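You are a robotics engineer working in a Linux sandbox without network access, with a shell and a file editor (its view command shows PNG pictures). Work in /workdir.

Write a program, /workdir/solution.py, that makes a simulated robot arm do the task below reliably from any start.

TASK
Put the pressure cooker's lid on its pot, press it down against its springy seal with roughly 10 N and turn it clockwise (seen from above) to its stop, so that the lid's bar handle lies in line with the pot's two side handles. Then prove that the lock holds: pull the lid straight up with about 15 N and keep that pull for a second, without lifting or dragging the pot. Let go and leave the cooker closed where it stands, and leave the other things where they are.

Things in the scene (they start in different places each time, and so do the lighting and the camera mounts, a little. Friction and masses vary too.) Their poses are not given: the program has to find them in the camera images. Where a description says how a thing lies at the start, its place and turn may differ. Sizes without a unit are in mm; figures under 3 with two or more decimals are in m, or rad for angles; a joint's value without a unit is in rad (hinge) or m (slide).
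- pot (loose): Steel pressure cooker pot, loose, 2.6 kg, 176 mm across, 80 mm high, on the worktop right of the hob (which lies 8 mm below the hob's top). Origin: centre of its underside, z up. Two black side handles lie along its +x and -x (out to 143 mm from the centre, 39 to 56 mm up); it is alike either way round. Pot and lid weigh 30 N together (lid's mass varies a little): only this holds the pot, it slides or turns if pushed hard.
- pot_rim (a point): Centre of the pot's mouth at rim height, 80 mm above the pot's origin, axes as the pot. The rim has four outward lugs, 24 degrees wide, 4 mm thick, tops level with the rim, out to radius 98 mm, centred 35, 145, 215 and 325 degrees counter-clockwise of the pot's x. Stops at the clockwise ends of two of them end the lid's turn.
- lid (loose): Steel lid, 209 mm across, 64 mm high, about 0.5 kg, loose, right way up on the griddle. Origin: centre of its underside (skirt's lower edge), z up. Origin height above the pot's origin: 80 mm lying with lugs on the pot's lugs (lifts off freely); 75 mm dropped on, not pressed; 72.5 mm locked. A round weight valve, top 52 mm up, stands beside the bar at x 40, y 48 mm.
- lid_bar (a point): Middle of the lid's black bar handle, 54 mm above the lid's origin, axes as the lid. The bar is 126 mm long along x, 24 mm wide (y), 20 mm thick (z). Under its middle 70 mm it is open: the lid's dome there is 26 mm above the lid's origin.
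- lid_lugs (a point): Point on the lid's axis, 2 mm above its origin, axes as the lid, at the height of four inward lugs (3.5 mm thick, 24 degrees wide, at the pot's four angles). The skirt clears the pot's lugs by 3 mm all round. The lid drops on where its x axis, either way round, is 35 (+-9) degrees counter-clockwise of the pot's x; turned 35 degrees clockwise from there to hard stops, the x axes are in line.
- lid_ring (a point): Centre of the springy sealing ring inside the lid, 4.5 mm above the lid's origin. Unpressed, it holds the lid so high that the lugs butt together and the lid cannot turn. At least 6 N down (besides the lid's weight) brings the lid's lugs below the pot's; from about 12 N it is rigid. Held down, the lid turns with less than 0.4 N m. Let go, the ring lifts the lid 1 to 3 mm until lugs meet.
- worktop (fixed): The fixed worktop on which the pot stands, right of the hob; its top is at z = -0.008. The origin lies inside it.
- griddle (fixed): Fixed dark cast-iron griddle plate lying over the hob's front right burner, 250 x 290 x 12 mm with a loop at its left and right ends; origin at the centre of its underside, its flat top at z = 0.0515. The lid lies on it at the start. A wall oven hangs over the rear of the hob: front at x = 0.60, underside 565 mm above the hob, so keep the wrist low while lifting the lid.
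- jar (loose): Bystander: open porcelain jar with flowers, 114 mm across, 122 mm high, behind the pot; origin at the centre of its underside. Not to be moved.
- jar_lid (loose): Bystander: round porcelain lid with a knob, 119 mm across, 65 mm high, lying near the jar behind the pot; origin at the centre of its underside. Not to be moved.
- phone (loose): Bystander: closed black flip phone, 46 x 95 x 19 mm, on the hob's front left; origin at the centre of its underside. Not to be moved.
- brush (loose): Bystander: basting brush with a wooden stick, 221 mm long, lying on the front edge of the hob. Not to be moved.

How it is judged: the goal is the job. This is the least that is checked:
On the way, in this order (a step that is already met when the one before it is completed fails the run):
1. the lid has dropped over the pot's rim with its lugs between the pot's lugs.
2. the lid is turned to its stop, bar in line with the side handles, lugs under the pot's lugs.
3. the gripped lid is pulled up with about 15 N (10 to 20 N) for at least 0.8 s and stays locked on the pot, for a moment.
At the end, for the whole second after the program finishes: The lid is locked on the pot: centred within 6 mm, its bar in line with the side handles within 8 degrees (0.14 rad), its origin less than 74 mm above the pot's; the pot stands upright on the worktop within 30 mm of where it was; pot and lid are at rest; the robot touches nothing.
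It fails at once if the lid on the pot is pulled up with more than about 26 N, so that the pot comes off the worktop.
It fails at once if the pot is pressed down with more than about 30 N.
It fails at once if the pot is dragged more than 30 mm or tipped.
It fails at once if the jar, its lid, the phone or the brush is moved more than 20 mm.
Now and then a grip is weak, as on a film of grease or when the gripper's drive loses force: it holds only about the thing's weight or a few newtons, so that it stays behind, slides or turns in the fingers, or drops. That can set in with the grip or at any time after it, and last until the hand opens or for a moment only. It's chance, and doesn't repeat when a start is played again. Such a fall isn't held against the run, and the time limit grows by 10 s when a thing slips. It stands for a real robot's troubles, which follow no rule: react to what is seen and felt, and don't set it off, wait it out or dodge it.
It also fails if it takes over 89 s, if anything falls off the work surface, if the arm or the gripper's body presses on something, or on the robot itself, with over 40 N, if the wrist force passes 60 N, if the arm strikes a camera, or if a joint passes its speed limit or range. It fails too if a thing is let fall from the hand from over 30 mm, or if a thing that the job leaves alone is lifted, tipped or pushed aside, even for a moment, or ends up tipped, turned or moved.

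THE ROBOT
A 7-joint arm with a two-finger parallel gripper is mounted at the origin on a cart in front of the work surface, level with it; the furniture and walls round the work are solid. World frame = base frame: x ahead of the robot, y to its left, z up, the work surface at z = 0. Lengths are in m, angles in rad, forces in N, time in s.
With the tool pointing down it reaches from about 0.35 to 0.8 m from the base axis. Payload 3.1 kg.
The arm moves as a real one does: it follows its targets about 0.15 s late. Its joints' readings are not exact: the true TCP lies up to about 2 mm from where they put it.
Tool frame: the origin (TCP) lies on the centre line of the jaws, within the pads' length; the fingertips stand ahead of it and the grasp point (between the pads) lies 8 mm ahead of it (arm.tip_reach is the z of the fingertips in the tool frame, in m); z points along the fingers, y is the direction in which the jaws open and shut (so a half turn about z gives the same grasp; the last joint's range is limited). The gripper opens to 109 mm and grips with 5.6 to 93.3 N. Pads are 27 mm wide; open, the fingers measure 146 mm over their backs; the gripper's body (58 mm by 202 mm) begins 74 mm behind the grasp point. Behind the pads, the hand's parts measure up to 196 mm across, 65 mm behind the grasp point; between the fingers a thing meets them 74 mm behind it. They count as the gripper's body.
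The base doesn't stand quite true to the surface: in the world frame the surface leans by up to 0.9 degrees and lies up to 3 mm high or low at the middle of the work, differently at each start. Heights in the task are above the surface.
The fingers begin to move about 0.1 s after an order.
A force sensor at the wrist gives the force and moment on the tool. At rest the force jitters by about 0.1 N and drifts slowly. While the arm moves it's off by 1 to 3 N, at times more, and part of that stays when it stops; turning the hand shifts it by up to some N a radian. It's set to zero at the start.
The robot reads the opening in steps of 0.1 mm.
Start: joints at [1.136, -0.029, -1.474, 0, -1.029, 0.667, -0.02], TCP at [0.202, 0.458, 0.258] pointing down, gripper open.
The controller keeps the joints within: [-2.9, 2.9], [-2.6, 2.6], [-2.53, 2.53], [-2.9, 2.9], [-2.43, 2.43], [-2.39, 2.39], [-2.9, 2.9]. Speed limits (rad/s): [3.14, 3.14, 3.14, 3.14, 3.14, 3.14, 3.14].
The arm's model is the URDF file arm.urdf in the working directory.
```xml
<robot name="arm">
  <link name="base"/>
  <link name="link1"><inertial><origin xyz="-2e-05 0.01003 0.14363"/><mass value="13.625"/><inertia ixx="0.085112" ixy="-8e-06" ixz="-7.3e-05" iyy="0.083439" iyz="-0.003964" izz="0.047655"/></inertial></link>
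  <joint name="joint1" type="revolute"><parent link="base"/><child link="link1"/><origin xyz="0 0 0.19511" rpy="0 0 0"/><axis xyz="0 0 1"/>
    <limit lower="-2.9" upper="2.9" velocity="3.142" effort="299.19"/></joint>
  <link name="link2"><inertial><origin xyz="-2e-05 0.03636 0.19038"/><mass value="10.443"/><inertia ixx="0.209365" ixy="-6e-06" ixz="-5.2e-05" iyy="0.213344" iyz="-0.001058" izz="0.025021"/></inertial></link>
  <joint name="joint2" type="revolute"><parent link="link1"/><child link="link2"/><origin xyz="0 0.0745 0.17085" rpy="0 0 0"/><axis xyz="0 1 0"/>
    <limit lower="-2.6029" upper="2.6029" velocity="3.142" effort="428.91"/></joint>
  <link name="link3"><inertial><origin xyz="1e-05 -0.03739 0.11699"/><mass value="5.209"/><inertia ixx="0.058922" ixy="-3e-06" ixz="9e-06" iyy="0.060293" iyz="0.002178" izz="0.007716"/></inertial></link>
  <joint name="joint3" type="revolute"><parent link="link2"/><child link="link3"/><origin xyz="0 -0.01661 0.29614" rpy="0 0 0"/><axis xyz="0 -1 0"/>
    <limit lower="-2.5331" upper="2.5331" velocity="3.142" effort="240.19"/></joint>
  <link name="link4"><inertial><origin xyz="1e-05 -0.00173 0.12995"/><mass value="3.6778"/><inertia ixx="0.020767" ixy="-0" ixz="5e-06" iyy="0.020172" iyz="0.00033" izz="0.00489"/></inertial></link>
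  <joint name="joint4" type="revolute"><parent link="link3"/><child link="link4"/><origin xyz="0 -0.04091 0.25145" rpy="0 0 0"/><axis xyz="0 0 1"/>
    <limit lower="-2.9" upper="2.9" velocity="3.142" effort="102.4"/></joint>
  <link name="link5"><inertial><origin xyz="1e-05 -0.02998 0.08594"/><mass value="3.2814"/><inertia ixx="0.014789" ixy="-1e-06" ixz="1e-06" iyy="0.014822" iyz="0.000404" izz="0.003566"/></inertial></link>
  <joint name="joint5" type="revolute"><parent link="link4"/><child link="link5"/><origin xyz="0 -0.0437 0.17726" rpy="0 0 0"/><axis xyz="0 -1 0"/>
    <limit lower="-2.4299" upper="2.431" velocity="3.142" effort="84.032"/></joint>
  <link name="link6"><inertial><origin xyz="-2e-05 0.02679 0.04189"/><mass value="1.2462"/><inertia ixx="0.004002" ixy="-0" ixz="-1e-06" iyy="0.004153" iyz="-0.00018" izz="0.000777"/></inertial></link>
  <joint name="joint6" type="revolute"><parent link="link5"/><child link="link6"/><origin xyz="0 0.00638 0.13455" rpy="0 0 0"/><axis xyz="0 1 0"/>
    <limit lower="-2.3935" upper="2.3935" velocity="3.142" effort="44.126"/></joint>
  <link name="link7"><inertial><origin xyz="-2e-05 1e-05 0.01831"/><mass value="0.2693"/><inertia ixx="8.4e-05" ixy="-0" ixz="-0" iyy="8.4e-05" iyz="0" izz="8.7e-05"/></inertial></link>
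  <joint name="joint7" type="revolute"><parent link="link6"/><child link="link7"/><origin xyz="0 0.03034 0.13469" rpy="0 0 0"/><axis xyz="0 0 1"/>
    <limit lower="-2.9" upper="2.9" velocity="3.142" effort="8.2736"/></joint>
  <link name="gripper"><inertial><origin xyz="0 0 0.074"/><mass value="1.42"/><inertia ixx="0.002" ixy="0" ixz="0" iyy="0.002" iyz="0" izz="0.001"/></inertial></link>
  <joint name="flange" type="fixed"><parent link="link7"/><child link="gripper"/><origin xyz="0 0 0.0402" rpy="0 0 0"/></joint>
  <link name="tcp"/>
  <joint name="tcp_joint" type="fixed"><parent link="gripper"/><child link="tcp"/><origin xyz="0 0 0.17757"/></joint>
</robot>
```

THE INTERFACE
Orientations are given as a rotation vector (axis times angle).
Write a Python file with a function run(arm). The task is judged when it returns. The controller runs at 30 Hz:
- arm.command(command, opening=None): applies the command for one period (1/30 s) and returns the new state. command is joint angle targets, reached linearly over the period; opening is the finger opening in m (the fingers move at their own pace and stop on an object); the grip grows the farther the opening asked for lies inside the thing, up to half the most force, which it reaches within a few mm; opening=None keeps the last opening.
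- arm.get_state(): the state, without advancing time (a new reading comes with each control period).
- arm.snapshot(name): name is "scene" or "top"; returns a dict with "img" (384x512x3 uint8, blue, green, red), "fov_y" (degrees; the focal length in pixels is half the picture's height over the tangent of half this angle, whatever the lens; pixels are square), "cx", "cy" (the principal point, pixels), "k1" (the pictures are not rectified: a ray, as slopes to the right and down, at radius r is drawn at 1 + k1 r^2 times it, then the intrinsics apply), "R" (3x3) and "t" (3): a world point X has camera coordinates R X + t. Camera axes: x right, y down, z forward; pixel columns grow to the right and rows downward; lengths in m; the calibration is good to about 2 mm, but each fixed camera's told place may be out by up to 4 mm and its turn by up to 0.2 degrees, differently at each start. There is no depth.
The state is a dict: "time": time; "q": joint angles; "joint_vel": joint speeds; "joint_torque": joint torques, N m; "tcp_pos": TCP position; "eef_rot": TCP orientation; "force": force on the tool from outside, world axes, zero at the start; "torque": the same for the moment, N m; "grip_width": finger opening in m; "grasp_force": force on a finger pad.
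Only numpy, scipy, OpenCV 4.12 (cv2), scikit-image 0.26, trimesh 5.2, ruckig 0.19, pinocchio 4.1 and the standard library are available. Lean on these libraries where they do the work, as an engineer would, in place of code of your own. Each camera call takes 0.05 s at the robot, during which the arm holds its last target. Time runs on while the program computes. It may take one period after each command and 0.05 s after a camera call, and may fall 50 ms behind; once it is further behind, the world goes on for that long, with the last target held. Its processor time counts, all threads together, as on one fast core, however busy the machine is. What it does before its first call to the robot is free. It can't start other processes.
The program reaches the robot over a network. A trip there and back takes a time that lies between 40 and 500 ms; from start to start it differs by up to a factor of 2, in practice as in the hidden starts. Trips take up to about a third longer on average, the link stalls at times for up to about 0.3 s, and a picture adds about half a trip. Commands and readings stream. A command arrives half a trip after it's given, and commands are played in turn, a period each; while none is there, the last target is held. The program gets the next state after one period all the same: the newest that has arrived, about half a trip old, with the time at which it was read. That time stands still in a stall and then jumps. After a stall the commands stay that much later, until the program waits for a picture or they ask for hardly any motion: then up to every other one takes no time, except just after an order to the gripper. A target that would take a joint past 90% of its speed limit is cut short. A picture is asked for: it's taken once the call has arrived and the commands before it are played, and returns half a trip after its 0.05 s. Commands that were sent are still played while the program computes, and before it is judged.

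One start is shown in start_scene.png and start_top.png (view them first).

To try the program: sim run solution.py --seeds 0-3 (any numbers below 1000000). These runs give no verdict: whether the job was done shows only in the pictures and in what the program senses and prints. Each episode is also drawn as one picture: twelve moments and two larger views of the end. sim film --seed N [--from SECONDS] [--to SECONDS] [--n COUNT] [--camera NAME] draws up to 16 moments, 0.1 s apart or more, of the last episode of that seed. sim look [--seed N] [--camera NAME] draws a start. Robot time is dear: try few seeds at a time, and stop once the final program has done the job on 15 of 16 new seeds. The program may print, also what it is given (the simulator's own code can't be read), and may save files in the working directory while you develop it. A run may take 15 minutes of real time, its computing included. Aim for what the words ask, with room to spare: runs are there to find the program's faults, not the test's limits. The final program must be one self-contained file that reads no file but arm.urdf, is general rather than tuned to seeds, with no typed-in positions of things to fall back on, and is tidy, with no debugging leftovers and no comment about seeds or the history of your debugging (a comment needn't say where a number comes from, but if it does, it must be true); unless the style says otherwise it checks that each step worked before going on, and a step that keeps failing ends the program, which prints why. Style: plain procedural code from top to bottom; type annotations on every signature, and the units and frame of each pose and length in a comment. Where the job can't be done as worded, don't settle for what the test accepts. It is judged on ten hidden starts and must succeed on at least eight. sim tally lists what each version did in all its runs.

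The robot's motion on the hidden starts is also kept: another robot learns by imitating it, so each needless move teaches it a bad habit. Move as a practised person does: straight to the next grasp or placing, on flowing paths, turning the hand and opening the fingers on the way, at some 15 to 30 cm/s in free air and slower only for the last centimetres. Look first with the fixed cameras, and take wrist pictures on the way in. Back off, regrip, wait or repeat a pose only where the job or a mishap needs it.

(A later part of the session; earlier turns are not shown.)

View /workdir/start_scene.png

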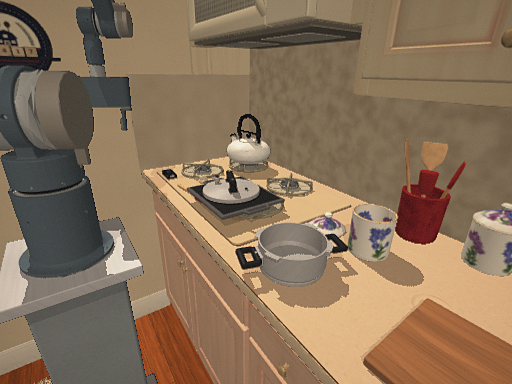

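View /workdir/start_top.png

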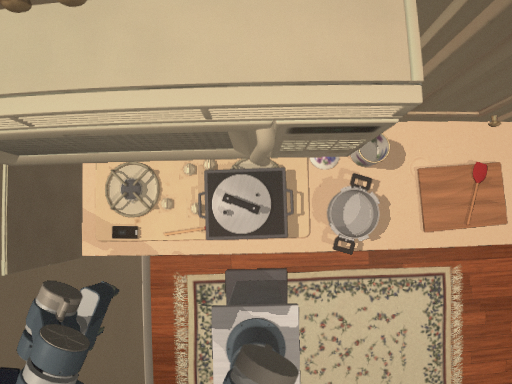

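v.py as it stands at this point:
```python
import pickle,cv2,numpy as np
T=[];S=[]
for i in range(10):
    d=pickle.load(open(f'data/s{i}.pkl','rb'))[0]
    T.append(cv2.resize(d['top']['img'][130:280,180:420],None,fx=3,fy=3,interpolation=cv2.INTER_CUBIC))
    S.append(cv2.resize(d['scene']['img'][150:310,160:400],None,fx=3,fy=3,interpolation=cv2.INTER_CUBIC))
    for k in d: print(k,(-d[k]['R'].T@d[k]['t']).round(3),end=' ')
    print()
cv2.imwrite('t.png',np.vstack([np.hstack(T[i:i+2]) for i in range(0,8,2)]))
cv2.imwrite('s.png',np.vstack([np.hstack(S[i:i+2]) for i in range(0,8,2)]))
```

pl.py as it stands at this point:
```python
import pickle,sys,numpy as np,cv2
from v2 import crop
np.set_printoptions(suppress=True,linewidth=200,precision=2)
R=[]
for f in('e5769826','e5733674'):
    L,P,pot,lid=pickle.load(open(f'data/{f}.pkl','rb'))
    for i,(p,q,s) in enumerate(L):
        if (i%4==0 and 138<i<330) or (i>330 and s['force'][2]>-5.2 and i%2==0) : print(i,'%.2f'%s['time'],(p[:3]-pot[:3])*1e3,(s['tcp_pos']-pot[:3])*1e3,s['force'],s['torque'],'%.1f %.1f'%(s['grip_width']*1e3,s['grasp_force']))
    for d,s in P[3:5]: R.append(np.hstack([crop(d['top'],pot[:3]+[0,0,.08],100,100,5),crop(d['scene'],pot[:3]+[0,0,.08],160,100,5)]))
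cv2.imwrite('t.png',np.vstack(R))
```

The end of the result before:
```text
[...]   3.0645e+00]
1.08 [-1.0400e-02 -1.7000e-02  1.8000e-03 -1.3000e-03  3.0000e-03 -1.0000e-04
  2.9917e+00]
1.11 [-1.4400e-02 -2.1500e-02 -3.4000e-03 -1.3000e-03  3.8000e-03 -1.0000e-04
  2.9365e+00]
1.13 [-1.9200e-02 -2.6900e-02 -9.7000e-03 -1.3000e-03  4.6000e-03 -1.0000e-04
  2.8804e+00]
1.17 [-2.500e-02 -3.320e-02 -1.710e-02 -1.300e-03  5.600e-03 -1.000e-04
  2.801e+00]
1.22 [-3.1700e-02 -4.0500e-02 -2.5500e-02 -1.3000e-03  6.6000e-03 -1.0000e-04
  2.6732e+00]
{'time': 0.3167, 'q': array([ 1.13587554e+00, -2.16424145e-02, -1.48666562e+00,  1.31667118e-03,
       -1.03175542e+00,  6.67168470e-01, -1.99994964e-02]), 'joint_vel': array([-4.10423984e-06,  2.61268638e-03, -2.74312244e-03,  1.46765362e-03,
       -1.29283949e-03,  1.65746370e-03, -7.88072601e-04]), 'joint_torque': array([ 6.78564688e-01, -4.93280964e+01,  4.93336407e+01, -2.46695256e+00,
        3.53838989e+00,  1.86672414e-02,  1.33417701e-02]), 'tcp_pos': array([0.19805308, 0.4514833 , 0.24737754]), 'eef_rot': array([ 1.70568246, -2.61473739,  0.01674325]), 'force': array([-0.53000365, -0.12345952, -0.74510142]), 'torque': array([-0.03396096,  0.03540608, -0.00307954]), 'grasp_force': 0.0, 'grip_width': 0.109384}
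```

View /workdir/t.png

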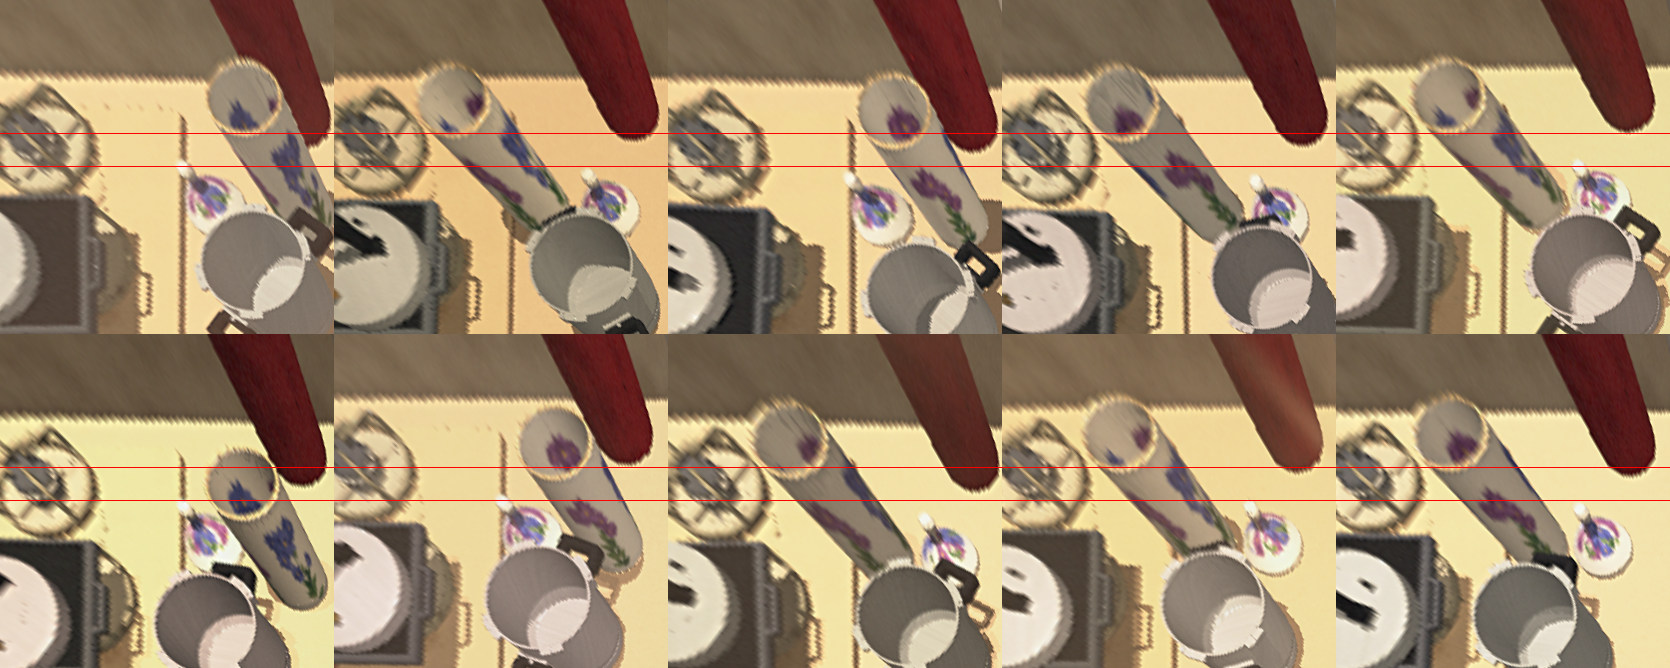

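```bash
cd /workdir; cat > solution.py <<'E'
"""Put the pressure cooker's lid on, lock it, and prove the lock with a pull.

Units are m, rad, s, N and N m.  A "pose" is [x, y, z, tilt_x, tilt_y, yaw] in the world
frame: a place, a turn about z, and then a lean about the world's x and y.  The hand's pose
is that of a lid held by the middle of its bar, so the hand turns about the lid's origin.
"""
from dataclasses import dataclass
from typing import Any, Callable

import cv2
import numpy as np
import pinocchio as pin
import ruckig

Array = np.ndarray
Camera = dict[str, Any]
Cameras = dict[str, Camera]
Edges = tuple[Array, Array, Array]  # points (m) and normals in a thing's frame, colour weights

DT = 1 / 30  # s, control period
TRIES = 4

# The things; heights are in m along world z, unless said otherwise.
WORKTOP_Z = -0.008
GRIDDLE_Z = 0.0515
RIM = 0.080  # m above the pot's origin
DROPPED = 0.075  # m, lid's origin above the pot's: dropped on, not pressed
LOCKED = 0.0725  # m, the same when locked
BAR_WIDTH = 0.024  # m, along the lid's y
LID_WEIGHT = 4.9  # N
DROP_ON_TURN = np.radians(35)  # lid's yaw less the pot's where the lid drops on

# The hand.
GRASP_Z = 0.057  # m, TCP above the lid's origin, along the lid's z
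SENSOR_Z = GRASP_Z + 0.178  # m, wrist sensor above the lid's origin, along the lid's z
PAD_WIDTH = 0.027  # m, along the tool's x
OPEN = 0.060  # m between the pads
WRIST_BEND = 1.0  # rad at joint 6; keeps the forearm low in front of the oven
CARRY_Z = 0.125  # m, world z of the lid's origin: over the jar's top
CARRY_X = 0.49  # m, world x of the lid's origin at most when lifted: clear of the oven
HOVER = RIM + 0.018  # m, lid's origin above the pot's while it is aimed
ARM_STIFFNESS = 10e3  # N/m at the TCP, along world z
PRESS = 10.0  # N, hand on lid, down
PULL = 16.0  # N, hand on lid, up
STOP_TORQUE = 0.55  # N m about world z; the lid turns freely with less than 0.4

# Vision.
CELL = 0.005  # m per cell of the plan view, along world x and y
BRIGHTER = np.array([0.11, 0.59, 0.30])  # weights of blue, green and red in an edge's step
WARMER = np.array([-0.5, 0.0, 1.0])
ANY_CHANGE = np.zeros(3)
POT_SPREAD = np.array([0.01, 0.01, 0.006, 0.006, 0.006, 0.1])  # doubt in a pose before a fit
MOVED_POT_SPREAD = np.array([0.003, 0.003, 1e-4, 1e-4, 1e-4, 0.05])
LYING_SPREAD = np.array([0.01, 0.01, 0.005, 0.005, 0.005, 0.1])
FALLEN_SPREAD = np.array([0.01, 0.01, 0.01, 0.1, 0.1, 0.1])
HELD_SPREAD = np.array([0.005, 0.005, 0.005, 0.005, 0.005, 1e-4])

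MODEL = pin.buildModelFromUrdf("arm.urdf")
DATA = MODEL.createData()
TCP = MODEL.getFrameId("tcp")
DOWN = np.diag([1.0, -1.0, -1.0])  # the tool's axes in the frame of the held lid
UP = np.array([0.0, 0.0, 1.0, 0.0, 0.0, 0.0])  # one m along world z, as a change of pose
TURN = np.array([0.0, 0.0, 0.0, 0.0, 0.0, 1.0])  # one rad of yaw, as a change of pose


class Failure(Exception):
    """A step has kept failing, and the program ends."""


@dataclass
class Hand:
    arm: Any
    q: Array  # rad, last joint targets
    pose: Array  # last pose commanded, world frame
    state: dict[str, Any]  # newest reading
    zero: Array  # N and N m, world axes: the sensor's reading when it bears no load
    fresh: bool = True  # whether the reading is newer than the one before


# ---------------------------------------------------------------- geometry

def rotation(pose: Array) -> Array:
    """The axes of a pose, in the world frame."""
    return pin.exp3(np.array([pose[3], pose[4], 0.0])) @ pin.exp3(np.array([0.0, 0.0, pose[5]]))


def to_world(pose: Array, points: Array) -> Array:
    """Points (m) in the frame of a pose, taken to the world frame."""
    return points @ rotation(pose).T + pose[:3]


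def wrap(angle: float, period: float) -> float:
    """The angle (rad) less whole periods, as near to zero as can be."""
    return (angle + period / 2) % period - period / 2


def project(camera: Camera, points: Array) -> Array:
    """The pixels at which world points (m) are drawn."""
    local = points @ camera["R"].T + camera["t"]
    slopes = local[..., :2] / local[..., 2:]
    slopes = slopes * (1 + camera["k1"] * (slopes ** 2).sum(-1, keepdims=True))
    focal = camera["img"].shape[0] / 2 / np.tan(np.radians(camera["fov_y"]) / 2)
    return slopes * focal + [camera["cx"], camera["cy"]]


def eye(camera: Camera) -> Array:
    """The camera's place (m) in the world frame."""
    return -camera["R"].T @ camera["t"]


# ---------------------------------------------------------------- vision: search

def look(hand: Hand, earlier: Cameras | None = None) -> Cameras:
    """Take both pictures, keeping the corrected camera places of an earlier look."""
    cameras = {}
    for name in ("top", "scene"):
        camera = dict(hand.arm.snapshot(name), name=name)
        camera["img"] = cv2.GaussianBlur(camera["img"].astype(np.float32), (0, 0), 0.6)
        if earlier:
            camera["t"] = earlier[name]["t"]
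        cameras[name] = camera
    return cameras


def sample(camera: Camera, pixels: Array) -> Array:
    """The colours at a two-dimensional array of pixels."""
    return cv2.remap(camera["img"], pixels.astype(np.float32), None, cv2.INTER_LINEAR,
                     borderMode=cv2.BORDER_REPLICATE)


def box(u: Array, v: Array, half_u: float, half_v: float) -> Array:
    """How much of each cell at (u, v) a centred rectangle covers; m, in the thing's frame."""
    return np.clip(0.5 - np.maximum(abs(u) - half_u, abs(v) - half_v) / CELL, 0, 1)


def handles_pattern(u: Array, v: Array) -> tuple[Array, Array]:
    """Brightness and weight of the pot's two black loops; u, v in m in the pot's frame."""
    u = abs(u) - 0.121
    return box(u, v, 0.011, 0.024) - box(u, v, 0.022, 0.037), box(u - 0.005, v, 0.027, 0.047)


def bar_pattern(u: Array, v: Array) -> tuple[Array, Array]:
    """Brightness and weight of the black bar on the lid; u, v in m in the lid's frame."""
    return -box(u, v, 0.063, 0.014), 1.0 * (np.hypot(u, v) < 0.085)


def search(camera: Camera, pattern: Callable[[Array, Array], tuple[Array, Array]],
           size: float, z: float, yaws: int) -> Array:
    """The level pose at world height z (m) where a pattern, out to `size` m, matches best."""
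    x, y = np.mgrid[0.3:0.75:CELL, -0.7:0.3:CELL]  # m, world frame: the counter within reach
    plan = sample(camera, project(camera, np.dstack([x, y, np.full_like(x, z)])))
    plan = np.sqrt(plan @ BRIGHTER).astype(np.float32)
    cells = round(size / CELL)
    dx, dy = np.mgrid[-cells:cells + 1, -cells:cells + 1] * CELL
    best_score, best_pose = -1.0, np.zeros(6)
    for yaw in np.arange(yaws) * np.pi / yaws:
        shade, weight = pattern(dx * np.cos(yaw) + dy * np.sin(yaw),
                                dy * np.cos(yaw) - dx * np.sin(yaw))
        weight = weight / weight.sum()
        shade = shade - (shade * weight).sum()
        shade = shade / np.sqrt((shade ** 2 * weight).sum())
        variance = cv2.filter2D(plan ** 2, -1, weight) - cv2.filter2D(plan, -1, weight) ** 2
        score = cv2.filter2D(plan, -1, shade * weight) / np.sqrt(variance + 1.0)
        cell = np.unravel_index(score.argmax(), score.shape)
        if score[cell] > best_score:
            best_score, best_pose = score[cell], np.array([x[cell], y[cell], z, 0, 0, yaw])
    return best_pose


# ---------------------------------------------------------------- vision: edge models

def circle(radius: float, z: float) -> tuple[Array, Array]:
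    """Points (m) and outward normals of a circle about the z of a thing's frame."""
    angles = np.radians(np.arange(0, 360, 4))
    normals = np.c_[np.cos(angles), np.sin(angles), np.zeros(len(angles))]
    return normals * radius + [0, 0, z], normals


def side(x: float, y: float, normal: tuple[int, int], length: float) -> tuple[Array, Array]:
    """Points (m) and normals of a straight edge about (x, y, 0) in a thing's frame."""
    along = np.linspace(-0.4, 0.4, 7)[:, None] * length * np.array([normal[1], normal[0], 0])
    return along + [x, y, 0], np.tile([*normal, 0.0], (len(along), 1))


def facing(camera: Camera, pose: Array, points: Array, normals: Array) -> Array:
    """Cosine between each normal and the way to the camera; points (m) in the pose's frame."""
    rays = (eye(camera) - pose[:3]) @ rotation(pose) - points
    return (rays * normals).sum(1) / np.linalg.norm(rays, axis=1)


def edges(points: Array, normals: Array, colour: Array, keep: Array | slice = slice(None)) -> Edges:
    """Edge points (m, a thing's frame) at which the colour changes so along the normal."""
    return points[keep], normals[keep], np.tile(colour, (len(points[keep]), 1))


def pot_edges(camera: Camera, pose: Array) -> list[Edges]:
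    """The bright rim against the darker walls and, from above, the handles (m, pot's frame)."""
    inner, normals = circle(0.0839, RIM)
    outer, _ = circle(0.0877, RIM)
    towards = facing(camera, pose, outer, normals)
    off_lugs = abs(np.arcsin(abs(normals[:, 1])) - np.radians(35)) > np.radians(15)
    found = [edges(inner, normals, BRIGHTER, towards < -0.1),
             edges(outer, -normals, BRIGHTER, (towards > 0.1) & off_lugs)]
    if camera["name"] == "top":
        for end in (-1, 1):
            for points, normals in (side(end * 0.142, 0, (end, 0), 0.073),
                                    side(end * 0.121, 0.0366, (0, 1), 0.04),
                                    side(end * 0.121, -0.0366, (0, -1), 0.04)):
                points[:, 2] = np.where(facing(camera, pose, points, normals) > 0, 0.043, 0.053)
                found.append(edges(points, normals, BRIGHTER))
    return found


def disc_edges(camera: Camera, pose: Array) -> list[Edges]:
    """The lid's shoulder and, from above, the foot of its skirt (m, lid's frame)."""
    shoulder, normals = circle(0.1035, 0.0135)
    towards = facing(camera, pose, shoulder, normals)
    found = [edges(shoulder, -normals, BRIGHTER, towards > 0.1),
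             edges(shoulder, normals, ANY_CHANGE, towards <= 0.1)]
    if camera["name"] == "top":
        found.append(edges(circle(0.1045, 0.0)[0], normals, WARMER, towards > 0.1))
    return found


def lid_edges(camera: Camera, pose: Array) -> list[Edges]:
    """The lid's disc and, from above, the outline of its bar and posts (m, lid's frame)."""
    found = disc_edges(camera, pose)
    if camera["name"] == "top":
        for end in (-1, 1):
            for points, normals in (side(end * 0.063, 0, (end, 0), BAR_WIDTH),
                                    side(0.025, end * 0.013, (0, end), 0.06),
                                    side(-0.025, end * 0.013, (0, end), 0.06)):
                points[:, 2] = np.where(facing(camera, pose, points, normals) > 0, 0.044, 0.06)
                found.append(edges(points, normals, BRIGHTER))
    return found


# ---------------------------------------------------------------- vision: fitting

def edge_steps(camera: Camera, pose: Array, model: Edges, offsets: Array) -> tuple[Array, ...]:
    """Pixels and picture normals of the edges, and the colour step at each offset (pixels)."""
    points, normals, colours = model
    pixels = project(camera, to_world(pose, points))
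    along = project(camera, to_world(pose, points + 1e-4 * normals[:, [1, 0, 2]] * [-1, 1, 0]))
    across = (along - pixels)[:, ::-1] * [-1, 1]
    across /= np.linalg.norm(across, axis=1, keepdims=True)
    line = pixels[:, None] + offsets[None, :, None] * across[:, None]
    half = 0.5 * across[:, None]
    change = sample(camera, line + half) - sample(camera, line - half)
    steps = np.where(colours.any(1, keepdims=True), (change * colours[:, None]).sum(2),
                     np.sqrt((change ** 2).mean(2)))
    return pixels, across, steps


def fit(cameras: Cameras, shape: Callable[[Camera, Array], list[Edges]], guess: Array,
        spread: Array, camera_spread: float) -> tuple[Array, Array, float]:
    """Lay an edge model on both pictures, by reweighted Gauss-Newton steps.

    Returns the pose (world frame), the shift (m, world axes) by which each camera sees the
    thing displaced, and the share of the edge points that were matched.
    """
    start = np.r_[guess, np.zeros(3 * len(cameras))]
    prior = np.diag(1 / np.r_[spread, np.full(3 * len(cameras), camera_spread)])
    models = [tuple(map(np.concatenate, zip(*shape(camera, guess)))) for camera in cameras.values()]
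    values = start.copy()
    for reach in (4.0, 4.0, 3.0, 2.0, 1.5, 1.2, 1.2, 1.2):  # pixels
        offsets = np.arange(-reach, reach + 0.01, 0.1)
        rows, errors, matched = [prior], [prior @ (start - values)], []
        for index, (camera, model) in enumerate(zip(cameras.values(), models)):
            shift = slice(6 + 3 * index, 9 + 3 * index)
            pose = values[:6] + np.r_[values[shift], 0, 0, 0]
            pixels, across, steps = edge_steps(camera, pose, model, offsets)
            peak = steps.argmax(1)
            valid = (steps.max(1) > 7) & (peak > 0) & (peak < len(offsets) - 1)
            error = offsets[peak]
            jacobian = np.zeros((len(error), len(values)))
            for axis, nudge in enumerate(np.eye(6) * 1e-5):
                moved = project(camera, to_world(pose + nudge, model[0]))
                jacobian[:, axis] = ((moved - pixels) * across).sum(1) / 1e-5
            jacobian[:, shift] = jacobian[:, :3]
            weight = valid / np.sqrt(1 + (3 * error / reach) ** 2) / 0.4
            rows.append(jacobian * weight[:, None])
            errors.append(error * weight)
            matched.append(valid & (abs(error) < 0.6))
        values += np.linalg.lstsq(np.vstack(rows), np.concatenate(errors), rcond=None)[0]
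    return values[:6], values[6:].reshape(-1, 3), float(np.concatenate(matched).mean())


def find_pot(cameras: Cameras) -> Array:
    """The pot's pose (world frame); corrects the cameras' places so that they agree on it."""
    handles = 0.048  # m above the pot's origin
    guess = search(cameras["top"], handles_pattern, 0.16, WORKTOP_Z + handles, 30) - handles * UP
    pot, shifts, matched = fit(cameras, pot_edges, guess, POT_SPREAD, 0.003)
    if matched < 0.5:
        raise Failure("the pot was not found in the pictures")
    for camera, shift in zip(cameras.values(), shifts):
        camera["t"] = camera["t"] + camera["R"] @ shift
    return pot


def find_lid(cameras: Cameras, pot: Array) -> Array:
    """The pose (world frame) of the lid on the griddle, which leans as the pot does."""
    bar = 0.06  # m above the lid's origin
    guess = search(cameras["top"], bar_pattern, 0.09, GRIDDLE_Z + bar, 18) - bar * UP
    guess[3:5] = pot[3:5]
    lid, _, matched = fit(cameras, lid_edges, guess, LYING_SPREAD, 0.001)
    if matched < 0.4:
        raise Failure("the lid was not found in the pictures")
    return lid


def find_fallen_lid(cameras: Cameras, pot: Array) -> Array:
    return find_lid(cameras, pot)


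# ---------------------------------------------------------------- motion

def measured_pose(state: dict[str, Any], near_yaw: float) -> Array:
    """The hand's pose (world frame) in a reading, its yaw within half a turn of near_yaw."""
    axes = pin.exp3(np.asarray(state["eef_rot"])) @ DOWN
    yaw = near_yaw + wrap(np.arctan2(axes[1, 0] - axes[0, 1], axes[0, 0] + axes[1, 1]) - near_yaw,
                          2 * np.pi)
    lean = pin.log3(axes @ rotation(yaw * TURN).T)
    return np.r_[state["tcp_pos"] - GRASP_Z * axes[:, 2], lean[:2], yaw]


def step(hand: Hand, pose: Array, opening: float | None = None) -> None:
    """Command a nearby pose (world frame) and an opening (m) for one period."""
    axes, place = rotation(pose) @ DOWN, to_world(pose, np.array([0, 0, GRASP_Z]))
    q = hand.q.copy()
    bend = q[5] + (WRIST_BEND - q[5]) * np.linalg.norm(pose[:3] - hand.pose[:3]) / 0.2
    for _ in range(3):
        jacobian = pin.computeFrameJacobian(MODEL, DATA, q, TCP, pin.LOCAL_WORLD_ALIGNED)
        tool = DATA.oMf[TCP]
        error = np.r_[place - tool.translation, pin.log3(axes @ tool.rotation.T), bend - q[5]]
        q += np.linalg.solve(np.vstack([jacobian, np.eye(7)[5]]), error)
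    if (q < MODEL.lowerPositionLimit + 0.02).any() or (q > MODEL.upperPositionLimit - 0.02).any() \
            or abs(q - hand.q).max() > 2.7 * DT:
        raise Failure("the way on lies outside the arm's reach")
    state = hand.arm.command(q, opening)
    hand.fresh = state["time"] > hand.state["time"]
    hand.q, hand.pose, hand.state = q, pose, state


def leg(change: Array) -> Array:
    """The changes of pose (world axes), one per period, along a smooth straight move."""
    length = max(np.linalg.norm(change[:3]), 0.2 * np.linalg.norm(change[3:]), 1e-4)  # m
    limits = ruckig.InputParameter(1)
    limits.target_position = [length]
    limits.max_velocity, limits.max_acceleration, limits.max_jerk = [0.28], [0.7], [3.0]
    profile = ruckig.Trajectory(1)
    ruckig.Ruckig(1).calculate(limits, profile)
    times = np.linspace(0, profile.duration, int(profile.duration / DT) + 2)
    return np.diff([profile.at_time(time)[0][0] for time in times])[:, None] * change / length


def glide(hand: Hand, waypoints: list[Array], opening: float | None = None,
          abort: Callable[[Hand], bool] | None = None) -> bool:
    """Flow through poses (world frame), rounding the corners; brake and say False on abort."""
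    changes, previous = np.zeros((0, 6)), hand.pose
    for waypoint in waypoints:
        more = leg(waypoint - previous)
        overlap = min(14, len(changes) // 2, len(more) // 2)  # periods
        changes = np.vstack([changes, np.zeros((len(more) - overlap, 6))])
        changes[-len(more):] += more
        previous = waypoint
    for change in changes:
        step(hand, hand.pose + change, opening)
        if abort and abort(hand):
            for share in np.linspace(1, 0, 9)[1:]:
                step(hand, hand.pose + share * change)
            return False
    return True


def settle(hand: Hand) -> None:
    """Hold the target until the arm has caught up with it."""
    for _ in range(30):
        lag = np.linalg.norm(measured_pose(hand.state, hand.pose[5])[:3] - hand.pose[:3])  # m
        if lag < 0.0015:
            return
        step(hand, hand.pose)


def with_nearest_yaw(hand: Hand, pose: Array, room: float = 0.0) -> Array:
    """The pose (world frame), turned by half turns to suit joint 7 with `room` rad clockwise."""
    swing = np.arctan2(pose[1], pose[0]) - np.arctan2(hand.pose[1], hand.pose[0])
    turn = wrap(pose[5] - hand.pose[5] - swing / 2, np.pi)
    joint7 = hand.q[6] + swing / 2 - turn
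    turn += np.pi * (int(joint7 + room > 2.6) - int(joint7 < -2.6))
    return np.r_[pose[:5], hand.pose[5] + swing / 2 + turn]


# ---------------------------------------------------------------- touch

def reading(hand: Hand) -> Array:
    """Force (N) and moment about the lid's origin (N m) at the wrist sensor, in world axes."""
    force = np.asarray(hand.state["force"])
    return np.r_[force, hand.state["torque"] + np.cross([0, 0, SENSOR_Z], force)]


def load(hand: Hand) -> Array:
    """Force (N) and moment about the lid's origin (N m) of the lid on the hand, in world axes."""
    return reading(hand) - hand.zero


def mean_reading(hand: Hand, opening: float | None = None) -> Array:
    """The sensor's reading (N and N m, world axes) over a few periods at rest."""
    readings = []
    for _ in range(5):
        step(hand, hand.pose, opening)
        readings.append(reading(hand))
    return np.mean(readings, axis=0)


def lid_gone(hand: Hand) -> bool:
    """Whether the fingers have closed on nothing."""
    return hand.state["grip_width"] < BAR_WIDTH - 0.006


def bar_askew(hand: Hand) -> float:
    """The angle (rad) by which the bar has turned in the fingers and pried them apart."""
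    return max(hand.state["grip_width"] - BAR_WIDTH, 0.0) / PAD_WIDTH


def height(hand: Hand, seat: Array) -> float:
    """The height (m, world z) of the held lid's origin above the pot's, as the joints tell it."""
    return measured_pose(hand.state, hand.pose[5])[2] - seat[2]


def beyond(vector: Array, slack: float) -> Array:
    """The part of a vector that is longer than the slack."""
    return vector * max(0.0, 1 - slack / (np.linalg.norm(vector) + 1e-9))


def comply(hand: Hand, seat: Array, push: float, gain: float, turn: float = 0.0) -> None:
    """One period of pushing down with `push` N, at `gain` m/s per N, and of turning by `turn` rad.

    The hand gives way to side forces and tipping moments, so that the lid lies flat and free.
    """
    pose = hand.pose + turn * TURN
    if hand.fresh:
        felt = load(hand)
        lead = pose[2] - seat[2] - height(hand, seat) + felt[2] / ARM_STIFFNESS  # m not yet felt
        speed = np.clip(gain * (felt[2] - push), -0.007, 0.007)
        if lead * np.sign(speed) < 0.0025:
            pose[2] += speed * DT
        pose[:2] += np.clip(5e-4 * beyond(felt[:2], 1.5), -0.003, 0.003) * DT
        pose[3:5] += np.clip(0.025 * beyond(felt[3:5], 0.08), -0.02, 0.02) * DT
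        pose[3:5] = np.clip(pose[3:5], seat[3:5] - 0.035, seat[3:5] + 0.035)
    step(hand, pose)


# ---------------------------------------------------------------- the steps of the job

def close_fingers(hand: Hand) -> bool:
    """Zero the sensor and close the fingers; say whether the bar lies between them."""
    hand.zero = mean_reading(hand, 0.0)
    widths = []
    for _ in range(60):
        step(hand, hand.pose, 0.0)
        if hand.fresh:
            widths.append(hand.state["grip_width"])
        if len(widths) > 2 and widths[-1] < BAR_WIDTH + 0.01 and np.ptp(widths[-3:]) < 3e-4:
            break
    return abs(hand.state["grip_width"] - BAR_WIDTH) < 0.005


def open_fingers(hand: Hand) -> None:
    """Open the fingers until they are clear of the bar."""
    for _ in range(60):
        step(hand, hand.pose, OPEN)
        if hand.state["grip_width"] > BAR_WIDTH + 0.012:
            return
    raise Failure("the fingers do not open")


def fetch(hand: Hand, lid: Array, pot: Array) -> bool:
    """Grasp the lid and carry it over the pot (poses in the world frame); say if it is there."""
    grasp = with_nearest_yaw(hand, lid)
    above = grasp + np.r_[0.05 * rotation(grasp)[:, 2], 0, 0, 0]
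    glide(hand, [above, grasp], OPEN)
    settle(hand)
    if not close_fingers(hand):
        open_fingers(hand)
        return False
    hover = with_nearest_yaw(hand, pot + HOVER * UP + DROP_ON_TURN * TURN, DROP_ON_TURN + 0.2)
    lifted = np.r_[min(grasp[0], CARRY_X), grasp[1], CARRY_Z, grasp[3:]]
    return glide(hand, [lifted, np.r_[hover[:2], CARRY_Z, hover[3:]], hover], abort=lid_gone)


def aim(hand: Hand, cameras: Cameras, pot: Array) -> Array | None:
    """The seat: the hand's pose (world frame) that would lay the held lid's frame on the pot's.

    Lid and pot are compared in the same cameras, so the cameras' errors and the arm's cancel.
    The sensor is zeroed against the hanging lid.  None if the lid is not in the hand.
    """
    hanging = mean_reading(hand)
    held = measured_pose(hand.state, hand.pose[5])
    fits = [fit(cameras, disc_edges, held - sag * UP, HELD_SPREAD, 5e-4) for sag in (0.0, 0.012)]
    lid, _, matched = max(fits, key=lambda result: result[2])
    if lid_gone(hand) or hanging[2] > hand.zero[2] - 0.3 * LID_WEIGHT:
        return None
    hand.zero = hanging + LID_WEIGHT * UP
    print("aim", ((lid - held) * 1e3).round(1), matched)
    yaw = held[5] + wrap(pot[5] - held[5], np.pi)
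    return np.r_[held[:3] + pot[:3] - lid[:3], pot[3:5], yaw]


def slipping_down(hand: Hand, seat: Array) -> bool:
    """Whether the fingers have slid down the bar, or the bar has turned in them."""
    return height(hand, seat) < LOCKED - 0.007 or bar_askew(hand) > 0.1


def press(hand: Hand, seat: Array) -> str:
    """Lower the lid by touch and press it on its seal: "done", "slipped", "lost" or "jammed"."""
    for _ in range(round(8 / DT)):
        comply(hand, seat, PRESS, 5e-4)
        if lid_gone(hand):
            return "lost"
        if slipping_down(hand, seat):
            return "slipped"
        if load(hand)[2] > PRESS - 1.5:
            print("press", hand.state["time"], height(hand, seat), load(hand).round(2))
            return "done" if height(hand, seat) < DROPPED else "jammed"
    return "slipped"


def turn_to_stop(hand: Hand, seat: Array) -> str:
    """Turn the pressed lid clockwise until it meets its stop: "done", "slipped" or "jammed"."""
    rate, torques = 0.0, [0.0, 0.0]
    for _ in range(round(10 / DT)):
        left = hand.pose[5] - seat[5]  # rad
        wanted = np.clip(2.5 * (left - 0.02), 0.05, 0.45) if load(hand)[2] > PRESS - 3 else 0.0
        rate += np.clip(wanted - rate, -2.0 * DT, 1.0 * DT)
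        comply(hand, seat, PRESS, 2e-4, -rate * DT)
        if slipping_down(hand, seat) or lid_gone(hand):
            return "slipped"
        torques.append(load(hand)[5])
        reached = measured_pose(hand.state, hand.pose[5])[5]
        if min(torques[-2:]) > STOP_TORQUE:
            print("stop", hand.state["time"], np.degrees(reached - seat[5]), height(hand, seat), load(hand).round(2))
            glide(hand, [np.r_[hand.pose[:5], reached + 0.003]])
            return "done" if abs(reached - seat[5]) < 0.08 else "jammed"
        if reached - seat[5] < -0.1:
            break
    return "jammed"


def regrip(hand: Hand, seat: Array) -> None:
    """Take the bar afresh after a slip, the lid lying on the pot; seat is in the world frame."""
    print("The grip slipped: taking the bar again.")
    reached = measured_pose(hand.state, hand.pose[5])[5]
    yaw = reached + min(bar_askew(hand), 0.3)
    open_fingers(hand)
    rest = LOCKED if yaw - seat[5] < DROP_ON_TURN - np.radians(11) else DROPPED
    glide(hand, [np.r_[hand.pose[:2], seat[2] + rest, hand.pose[3:5], yaw]])
    settle(hand)
    if not close_fingers(hand):
        raise Failure("the bar could not be taken again on the pot")


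def lock(hand: Hand, seat: Array) -> str:
    """Press the lid and turn it to its stop: "done", "lost" or "jammed"."""
    for _ in range(TRIES):
        outcome = press(hand, seat)
        if outcome == "done":
            outcome = turn_to_stop(hand, seat)
        if outcome != "slipped":
            return outcome
        regrip(hand, seat)
    raise Failure("the grip keeps slipping while the lid is pressed and turned")


def put_on(hand: Hand, cameras: Cameras, pot: Array) -> Array | None:
    """Put the hovering lid on and lock it; the seat (world frame), or None if the lid is lost."""
    for attempt in range(TRIES):
        settle(hand)
        cameras = look(hand, cameras)
        if attempt:
            pot[:] = fit(cameras, pot_edges, pot, MOVED_POT_SPREAD, 1e-4)[0]
        seat = aim(hand, cameras, pot)
        if seat is None:
            return None
        if not glide(hand, [seat + (RIM + 0.002) * UP + DROP_ON_TURN * TURN], abort=lid_gone):
            return None
        outcome = lock(hand, seat)
        if outcome != "jammed":
            return seat if outcome == "done" else None
        print("The lid is not seated: lifting it to aim again.")
        glide(hand, [np.r_[hand.pose[:5], seat[5] + DROP_ON_TURN]])
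        glide(hand, [seat + HOVER * UP + DROP_ON_TURN * TURN])
    raise Failure("the lid will not go down over the pot's rim and turn")


def pull(hand: Hand, seat: Array) -> bool:
    """Pull the locked lid up for a second; say whether lock and grip both held."""
    since = None
    for _ in range(round(9 / DT)):
        force = -load(hand)[2]
        comply(hand, seat, -PULL, 2e-4 if force < 0 else 1.2e-4)
        if height(hand, seat) > LOCKED + 0.006 or lid_gone(hand):
            return False
        if abs(force - PULL) > 2.0:
            since = None
        elif since is None:
            since = hand.state["time"]
        elif hand.state["time"] - since > 1.0:
            print("pull", hand.state["time"], height(hand, seat), load(hand).round(2))
            return True
    return False


def prove_lock(hand: Hand, seat: Array) -> None:
    """Pull on the lid, with a new grip if it slips, and ease the pull off again."""
    for _ in range(TRIES):
        if pull(hand, seat):
            glide(hand, [hand.pose - PULL / ARM_STIFFNESS * UP])
            return
        regrip(hand, seat)
    raise Failure("the lid does not hold against the pull")


def stand_back(hand: Hand) -> None:
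    """Take the empty hand up and towards the base, out of both cameras' way."""
    raised = np.r_[hand.pose[:2], max(hand.pose[2], 0.14), 0, 0, hand.pose[5]]
    aside = np.r_[0.34, min(hand.pose[1] + 0.2, 0.2), 0.16, raised[3:]]
    glide(hand, [raised, aside], OPEN)
    settle(hand)


def close_cooker(hand: Hand) -> None:
    """The whole job, from the first look to letting go."""
    cameras = look(hand)
    pot = find_pot(cameras)
    lid = find_lid(cameras, pot)
    for _ in range(TRIES):
        seat = put_on(hand, cameras, pot) if fetch(hand, lid, pot) else None
        if seat is not None:
            break
        print("The lid is not in the hand: looking for it.")
        stand_back(hand)
        cameras = look(hand, cameras)
        pot = fit(cameras, pot_edges, pot, MOVED_POT_SPREAD, 1e-4)[0]
        lid = find_fallen_lid(cameras, pot)
    else:
        raise Failure("the lid could not be carried to the pot")
    prove_lock(hand, seat)
    open_fingers(hand)
    glide(hand, [hand.pose + 0.07 * UP])
    print("The lid is locked and has held the pull.", load(hand).round(2))


def run(arm: Any) -> None:
    """Close the cooker, or print why that could not be done."""
    cv2.setNumThreads(1)
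    state = arm.get_state()
    hand = Hand(arm, np.array(state["q"]), measured_pose(state, 0.0), state, np.zeros(6))
    try:
        close_cooker(hand)
    except Failure as failure:
        print(f"Stopped: {failure}.")
E
cat > off.py <<'E'
import pickle,time,glob,numpy as np,cv2,solution as S
np.set_printoptions(suppress=True,linewidth=200,precision=1)
cv2.setNumThreads(1)
class A:
    def __init__(s,d): s.d=d;s.arm=s
    def snapshot(s,n): return s.d[n]
if __name__=='__main__':
  for i in range(10):
    d=pickle.load(open(f'data/s{i}.pkl','rb'))[0]
    t=time.time();c=S.look(A(d));pot=S.find_pot(c);lid=S.find_lid(c,pot);t=time.time()-t
    print(i,pot*1e3,lid*1e3,'%.2f %.2f %.2f'%(t,S.fit(c,S.pot_edges,pot,S.POT_SPREAD,.001)[2],S.fit(c,S.lid_edges,lid,S.POT_SPREAD,.001)[2]))
  for f in('e5769826','e5733674'):
    L,P,_,_=pickle.load(open(f'data/{f}.pkl','rb'))
    c=S.look(A(P[0][0]));pot=S.find_pot(c)
    for d,s in P[1:]:
        c=S.look(A(d),c);h=S.measured_pose(s,0)
        for sag in(0,.012):
            t=time.time();l,sh,m=S.fit(c,S.disc_edges,h-sag*S.UP,S.HELD_SPREAD,5e-4);print((l-h)[:5]*1e3,(l-pot)[:5]*1e3,round(m,2),round(time.time()-t,3))
E
python off.py
```

```text
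0 [ 512.2 -430.7   -8.     9.2    0.4 2510. ] [ 514.6   63.6   57.4   13.3    3.6 1028.8] 0.23 0.97 0.91
1 [ 498.8 -425.    -9.2   -3.5    9.5  504.5] [ 506.   -34.1   51.2    3.8   10.3 1915.8] 0.22 0.95 0.86
2 [ 467.6 -420.1  -13.2    6.    -3.5 2425.6] [ 501.    34.7   52.4   10.3   -4.  1217.3] 0.23 0.88 0.86
3 [ 491.6 -441.7  -12.6    1.1   -5.2  226. ] [ 507.6  -30.2   47.     1.7   -9.2 1854.6] 0.25 0.98 0.86
4 [ 489.8 -434.1   -5.4   -3.2    9.1 2543.9] [ 520.4   10.2   52.9    0.5    9.4 1780. ] 0.24 0.97 0.85
Traceback (most recent call last):
  File "/workdir/off.py", line 10, in <module>
    t=time.time();c=S.look(A(d));pot=S.find_pot(c);lid=S.find_lid(c,pot);t=time.time()-t
                                     ~~~~~~~~~~^^^
  File "/workdir/solution.py", line 295, in find_pot
    raise Failure("the pot was not found in the pictures")
solution.Failure: the pot was not found in the pictures
```

```bash
cd /workdir; cat > d.py <<'E'
from off import *
for i in range(10):
    d=pickle.load(open(f'data/s{i}.pkl','rb'))[0]
    c=S.look(A(d));g=S.search(c['top'],S.handles_pattern,.16,.04,30)-.048*S.UP
    p,sh,m=S.fit(c,S.pot_edges,g,S.POT_SPREAD,.003);print(i,g*1e3,(p-g)*1e3,sh.ravel()*1e3,round(m,2))
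E
python d.py
```

```text
0 [ 515.  -430.    -8.     0.     0.  2513.3] [-2.8 -0.7  0.   9.2  0.4 -3.3] [ 1.4  1.6 -1.2 -1.7 -1.7  1.2] 0.96
1 [ 500.  -420.    -8.     0.     0.   523.6] [ -1.2  -5.   -1.2  -3.5   9.5 -19.1] [-1.3  3.1 -1.8  1.2 -3.5  1.5] 0.94
2 [ 470.  -420.    -8.     0.     0.  2408.6] [-2.4 -0.1 -5.2  6.  -3.5 17. ] [ 3.5  0.4 -1.3 -3.7 -0.4  0. ] 0.88
3 [ 495.  -440.    -8.     0.     0.   209.4] [-3.4 -1.7 -4.6  1.1 -5.2 16.6] [ 1.7 -1.3 -0.5 -2.   1.1 -0.7] 0.96
4 [ 490.  -430.    -8.     0.     0.  2513.3] [-0.2 -4.1  2.6 -3.2  9.1 30.6] [-1.5  0.9 -2.   1.5 -1.3  2.7] 0.96
5 [ 700.  -370.    -8.     0.     0.  3036.9] [ 4.1 -1.9 -8.6 -3.1  3.4 21.4] [-0.6  0.6 -1.4  1.  -0.8 -0.8] 0.24
6 [ 500.  -365.    -8.     0.     0.  2827.4] [ -3.9   2.1   2.6   1.    7.4 -27.9] [-0.  -1.  -0.7 -0.3  1.2  1.3] 0.98
7 [ 495. -395.   -8.    0.    0. 2618.] [-4.4 -6.  -4.9  6.2 -5.2 46.9] [ 2.   0.6 -0.7 -2.4 -1.2 -0.5] 0.97
8 [ 490.  -370.    -8.     0.     0.   314.2] [  2.    1.2   0.6  -2.4   3.3 -37. ] [-1.2  0.2 -0.   1.4 -0.1  0.2] 0.96
9 [ 475.  -335.    -8.     0.     0.  3036.9] [ -0.1   1.6   2.6  -0.7   8.5 -28.8] [ 3.2  0.6  0.6 -3.2 -0.4  0.1] 0.96
```

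```bash
cd /workdir; python - <<'E'
s=open('solution.py').read()
a=s.index('def handles_pattern');b=s.index('# ---------------------------------------------------------------- vision: edge models')
s=s[:a]+'''def loop_pattern(u: Array, v: Array) -> tuple[Array, Array]:
    """Brightness and weight of a side handle; u, v in m from its middle, in the pot's axes."""
    return box(u, v, 0.011, 0.024) - box(u, v, 0.022, 0.037), box(u, v, 0.028, 0.045)


def bar_pattern(u: Array, v: Array) -> tuple[Array, Array]:
    """Brightness and weight of the black bar on the lid; u, v in m in the lid's frame."""
    return -box(u, v, 0.063, 0.014), 1.0 * (np.hypot(u, v) < 0.085)


def search(camera: Camera, pattern: Callable[[Array, Array], tuple[Array, Array]],
           size: float, offset: float, z: float, yaws: int) -> list[Array]:
    """Level poses at world height z (m) where a pattern matches, the best first, one per yaw.

    The pattern reaches out to `size` m and must show at both +-`offset` m along the pose's x.
    """
    x, y = np.mgrid[0.25:0.75:CELL, -0.7:0.3:CELL]  # m, world frame: the counter within reach
    plan = sample(camera, project(camera, np.dstack([x, y, np.full_like(x, z)])))
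    plan = np.sqrt(plan.max(2))
    cells = round(size / CELL)
    dx, dy = np.mgrid[-cells:cells + 1, -cells:cells + 1] * CELL
    matches = []
    for yaw in np.arange(yaws) * np.pi / yaws:
        cos, sin = np.cos(yaw), np.sin(yaw)
        shade, weight = pattern(dx * cos + dy * sin, dy * cos - dx * sin)
        weight = weight / weight.sum()
        shade = shade - (shade * weight).sum()
        shade = shade / np.sqrt((shade ** 2 * weight).sum())
        variance = cv2.filter2D(plan ** 2, -1, weight) - cv2.filter2D(plan, -1, weight) ** 2
        score = cv2.filter2D(plan, -1, shade * weight) / np.sqrt(variance + 1.0)
        shifts = [np.array([[1, 0, k * sin], [0, 1, k * cos]]) for k in (offset / CELL, -offset / CELL)]
        score = np.minimum(*(cv2.warpAffine(score, shift, score.shape[::-1]) for shift in shifts))
        cell = np.unravel_index(score.argmax(), score.shape)
        matches.append((score[cell], np.array([x[cell], y[cell], z, 0, 0, yaw])))
    return [pose for _, pose in sorted(matches, key=lambda match: -match[0])]


'''+s[b:]
a=s.index('    guess = search(cameras["top"], handles_pattern');b=s.index('    for camera, shift in zip(cameras.values(), shifts)')
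s=s[:a]+'''    for guess in search(cameras["top"], loop_pattern, 0.055, 0.121, WORKTOP_Z + handles, 36):
        pot, shifts, matched = fit(cameras, pot_edges, guess - handles * UP, POT_SPREAD, 0.003)
        if matched > 0.7:
            break
    else:
        raise Failure("the pot was not found in the pictures")
'''+s[b:]
a=s.index('    guess = search(cameras["top"], bar_pattern');b=s.index('def find_fallen_lid')
s=s[:a]+'''    for guess in search(cameras["top"], bar_pattern, 0.09, 0.0, GRIDDLE_Z + bar, 18):
        guess[3:5] = pot[3:5]
        lid, _, matched = fit(cameras, lid_edges, guess - bar * UP, LYING_SPREAD, 0.001)
        if matched > 0.55:
            return lid
    raise Failure("the lid was not found in the pictures")


'''+s[b:]
s=s.replace("    return [pose for _, pose in sorted","    print([(round(float(m[0]),2),m[1][:2].round(2).tolist()) for m in sorted(matches, key=lambda match: -match[0])[:7:2]]) #DBG\n    return [pose for _, pose in sorted")
open('solution.py','w').write(s)
E
python off.py; sed -i '/#DBG/d' solution.py
```

```text
[(0.48, [0.52, -0.43]), (0.22, [0.53, -0.41]), (0.22, [0.54, -0.4]), (0.22, [0.27, -0.24])]
[(0.85, [0.52, 0.06]), (0.68, [0.52, 0.06]), (0.61, [0.74, -0.22]), (0.55, [0.46, 0.15])]
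0 [ 512.1 -430.7   -7.7    9.5    0.6 2510.3] [ 514.5   63.5   57.6   13.5    3.8 1026.2] 0.23 0.97 0.91
[(0.46, [0.5, -0.42]), (0.26, [0.6, -0.5]), (0.22, [0.58, -0.5]), (0.2, [0.57, 0.11])]
[(0.85, [0.5, -0.03]), (0.69, [0.5, -0.03]), (0.61, [0.53, -0.46]), (0.6, [0.54, -0.45])]
1 [ 498.6 -425.    -9.3   -3.4    9.5  504. ] [ 505.7  -34.1   51.     4.    10.8 1914.3] 0.27 0.96 0.86
[(0.41, [0.47, -0.42]), (0.26, [0.72, -0.23]), (0.22, [0.7, -0.38]), (0.2, [0.56, 0.06])]
[(0.84, [0.5, 0.03]), (0.68, [0.5, 0.03]), (0.56, [0.46, 0.14]), (0.56, [0.25, 0.0])]
2 [ 467.6 -420.   -13.1    6.2   -2.6 2426.9] [ 500.9   34.6   52.7   10.4   -3.8 1219.3] 0.26 0.87 0.86
[(0.39, [0.5, -0.44]), (0.22, [0.27, -0.35]), (0.21, [0.39, 0.1]), (0.2, [0.54, 0.05])]
[(0.75, [0.5, -0.03]), (0.59, [0.49, -0.49]), (0.58, [0.5, -0.49]), (0.57, [0.52, -0.48])]
3 [ 491.9 -441.5  -12.8    1.8   -6.   226.5] [ 507.7  -30.1   47.1    2.1   -9.7 1851. ] 0.24 0.97 0.87
[(0.47, [0.49, -0.43]), (0.22, [0.54, 0.07]), (0.21, [0.28, -0.54]), (0.2, [0.4, -0.18])]
[(0.84, [0.52, 0.01]), (0.69, [0.52, 0.01]), (0.6, [0.46, -0.48]), (0.57, [0.5, -0.48])]
4 [ 489.8 -434.3   -5.5   -3.4    8.4 2544. ] [ 520.4    9.9   52.9    1.5    7.7 1780.7] 0.25 0.96 0.86
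[(0.32, [0.47, -0.34]), (0.25, [0.38, 0.18]), (0.25, [0.31, -0.27]), (0.24, [0.62, 0.19])]
[(0.84, [0.49, 0.02]), (0.67, [0.49, 0.02]), (0.62, [0.47, -0.39]), (0.57, [0.49, 0.02])]
5 [ 467.7 -344.7  -13.2    8.3    3.  3009.5] [ 487.2   20.7   50.1   11.3    1.  2593.7] 0.25 0.99 0.83
[(0.51, [0.5, -0.36]), (0.22, [0.6, -0.51]), (0.2, [0.67, -0.28]), (0.18, [0.62, 0.12])]
[(0.82, [0.52, -0.02]), (0.67, [0.52, -0.02]), (0.52, [0.43, -0.07]), (0.52, [0.42, -0.06])]
6 [ 495.9 -362.9   -5.4    1.5    7.9 2799.2] [ 522.3  -19.9   55.3    5.6    8.2 2431.3] 0.26 0.98 0.85
[(0.35, [0.5, -0.39]), (0.26, [0.37, 0.16]), (0.25, [0.37, 0.15]), (0.2, [0.36, -0.38])]
[(0.82, [0.52, 0.02]), (0.62, [0.52, 0.02]), (0.61, [0.46, -0.44]), (0.59, [0.48, -0.45])]
7 [ 490.6 -401.   -12.9    6.2   -5.2 2664.9] [ 516.    20.6   53.    13.3   -6.9 1501.1] 0.22 0.97 0.87
[(0.46, [0.49, -0.37]), (0.26, [0.62, 0.14]), (0.24, [0.44, 0.01]), (0.22, [0.41, -0.52])]
[(0.84, [0.5, 0.01]), (0.68, [0.5, 0.01]), (0.57, [0.5, -0.42]), (0.55, [0.52, -0.41])]
8 [ 492.1 -368.7   -7.4   -1.8    3.6  277.1] [ 497.8    3.5   51.9    4.5   -1.3 1417.7] 0.23 0.97 0.90
[(0.45, [0.48, -0.34]), (0.26, [0.32, -0.31]), (0.23, [0.38, -0.64]), (0.22, [0.38, -0.65])]
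[(0.85, [0.49, -0.02]), (0.7, [0.49, -0.02]), (0.57, [0.49, -0.02]), (0.55, [0.5, -0.38])]
9 [ 475.2 -333.3   -5.5   -0.3    8.1 3008. ] [ 492.9  -21.7   54.1    2.8    6.1 1171.2] 0.23 0.97 0.91
[(0.41, [0.47, -0.42]), (0.26, [0.72, -0.23]), (0.23, [0.7, -0.38]), (0.2, [0.73, -0.36])]
[ 0.1  1.  -3.   4.3 -1.5] [ 36.2 453.8 110.9  -1.9   1.6] 0.42 0.014
[  0.8   2.7 -18.2   4.2  -0.9] [ 36.9 455.6  95.7  -2.    2.2] 0.42 0.013
[-0.7  1.7 -4.4 -1.5 -6.5] [  1.4   0.3 109.6  -7.1  -2.9] 0.62 0.014
[-0.6  1.8 -4.7 -1.7 -6.3] [  1.6   0.3 109.3  -7.2  -2.7] 0.61 0.014
[-0.8  1.1 -4.3 -4.6 -4.7] [  1.6  -1.2  88.2 -10.8  -1.7] 0.66 0.015
[-0.8  1.1 -4.6 -4.1 -4.8] [  1.6  -1.1  88.  -10.2  -1.8] 0.65 0.014
[-1.4  1.9 -4.   6.4  1.5] [ 1.5 -0.8 70.9 -0.8  3.3] 0.66 0.015
[-1.4  1.9 -4.2  6.8  1.7] [ 1.5 -0.8 70.7 -0.3  3.5] 0.66 0.014
[(0.39, [0.5, -0.44]), (0.23, [0.27, -0.35]), (0.21, [0.39, 0.1]), (0.2, [0.54, 0.05])]
[ -1.5   3.  -12.   17.6  -2.5] [ 13.1 412.2  94.9  15.6   3.2] 0.37 0.014
[ -1.    3.3 -15.9  -2.5   3.4] [ 13.6 412.5  91.   -4.5   9.1] 0.53 0.013
[ 2.8  1.7 -0.9 -7.5 -6.1] [  1.7   0.5 105.8  -9.6  -0.1] 0.42 0.013
[ 1.9  2.2 -2.9 -4.9 -1.9] [  0.8   1.  103.7  -7.    4. ] 0.3 0.013
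[ 2.5  1.   0.1 -8.  -6. ] [ 1.6  0.3 93.4 -9.9 -0.5] 0.43 0.013
[ 1.7  0.8 -6.1  1.1  2.4] [ 0.8  0.1 87.2 -0.8  7.9] 0.24 0.013
[ 2.8  1.6 -0.2 -2.4 -7.9] [ 2.3  0.2 70.8 -5.8 -3.4] 0.47 0.014
[ 1.9 -0.1 -8.4  0.4  0. ] [ 1.4 -1.5 62.6 -3.   4.4] 0.26 0.013
```

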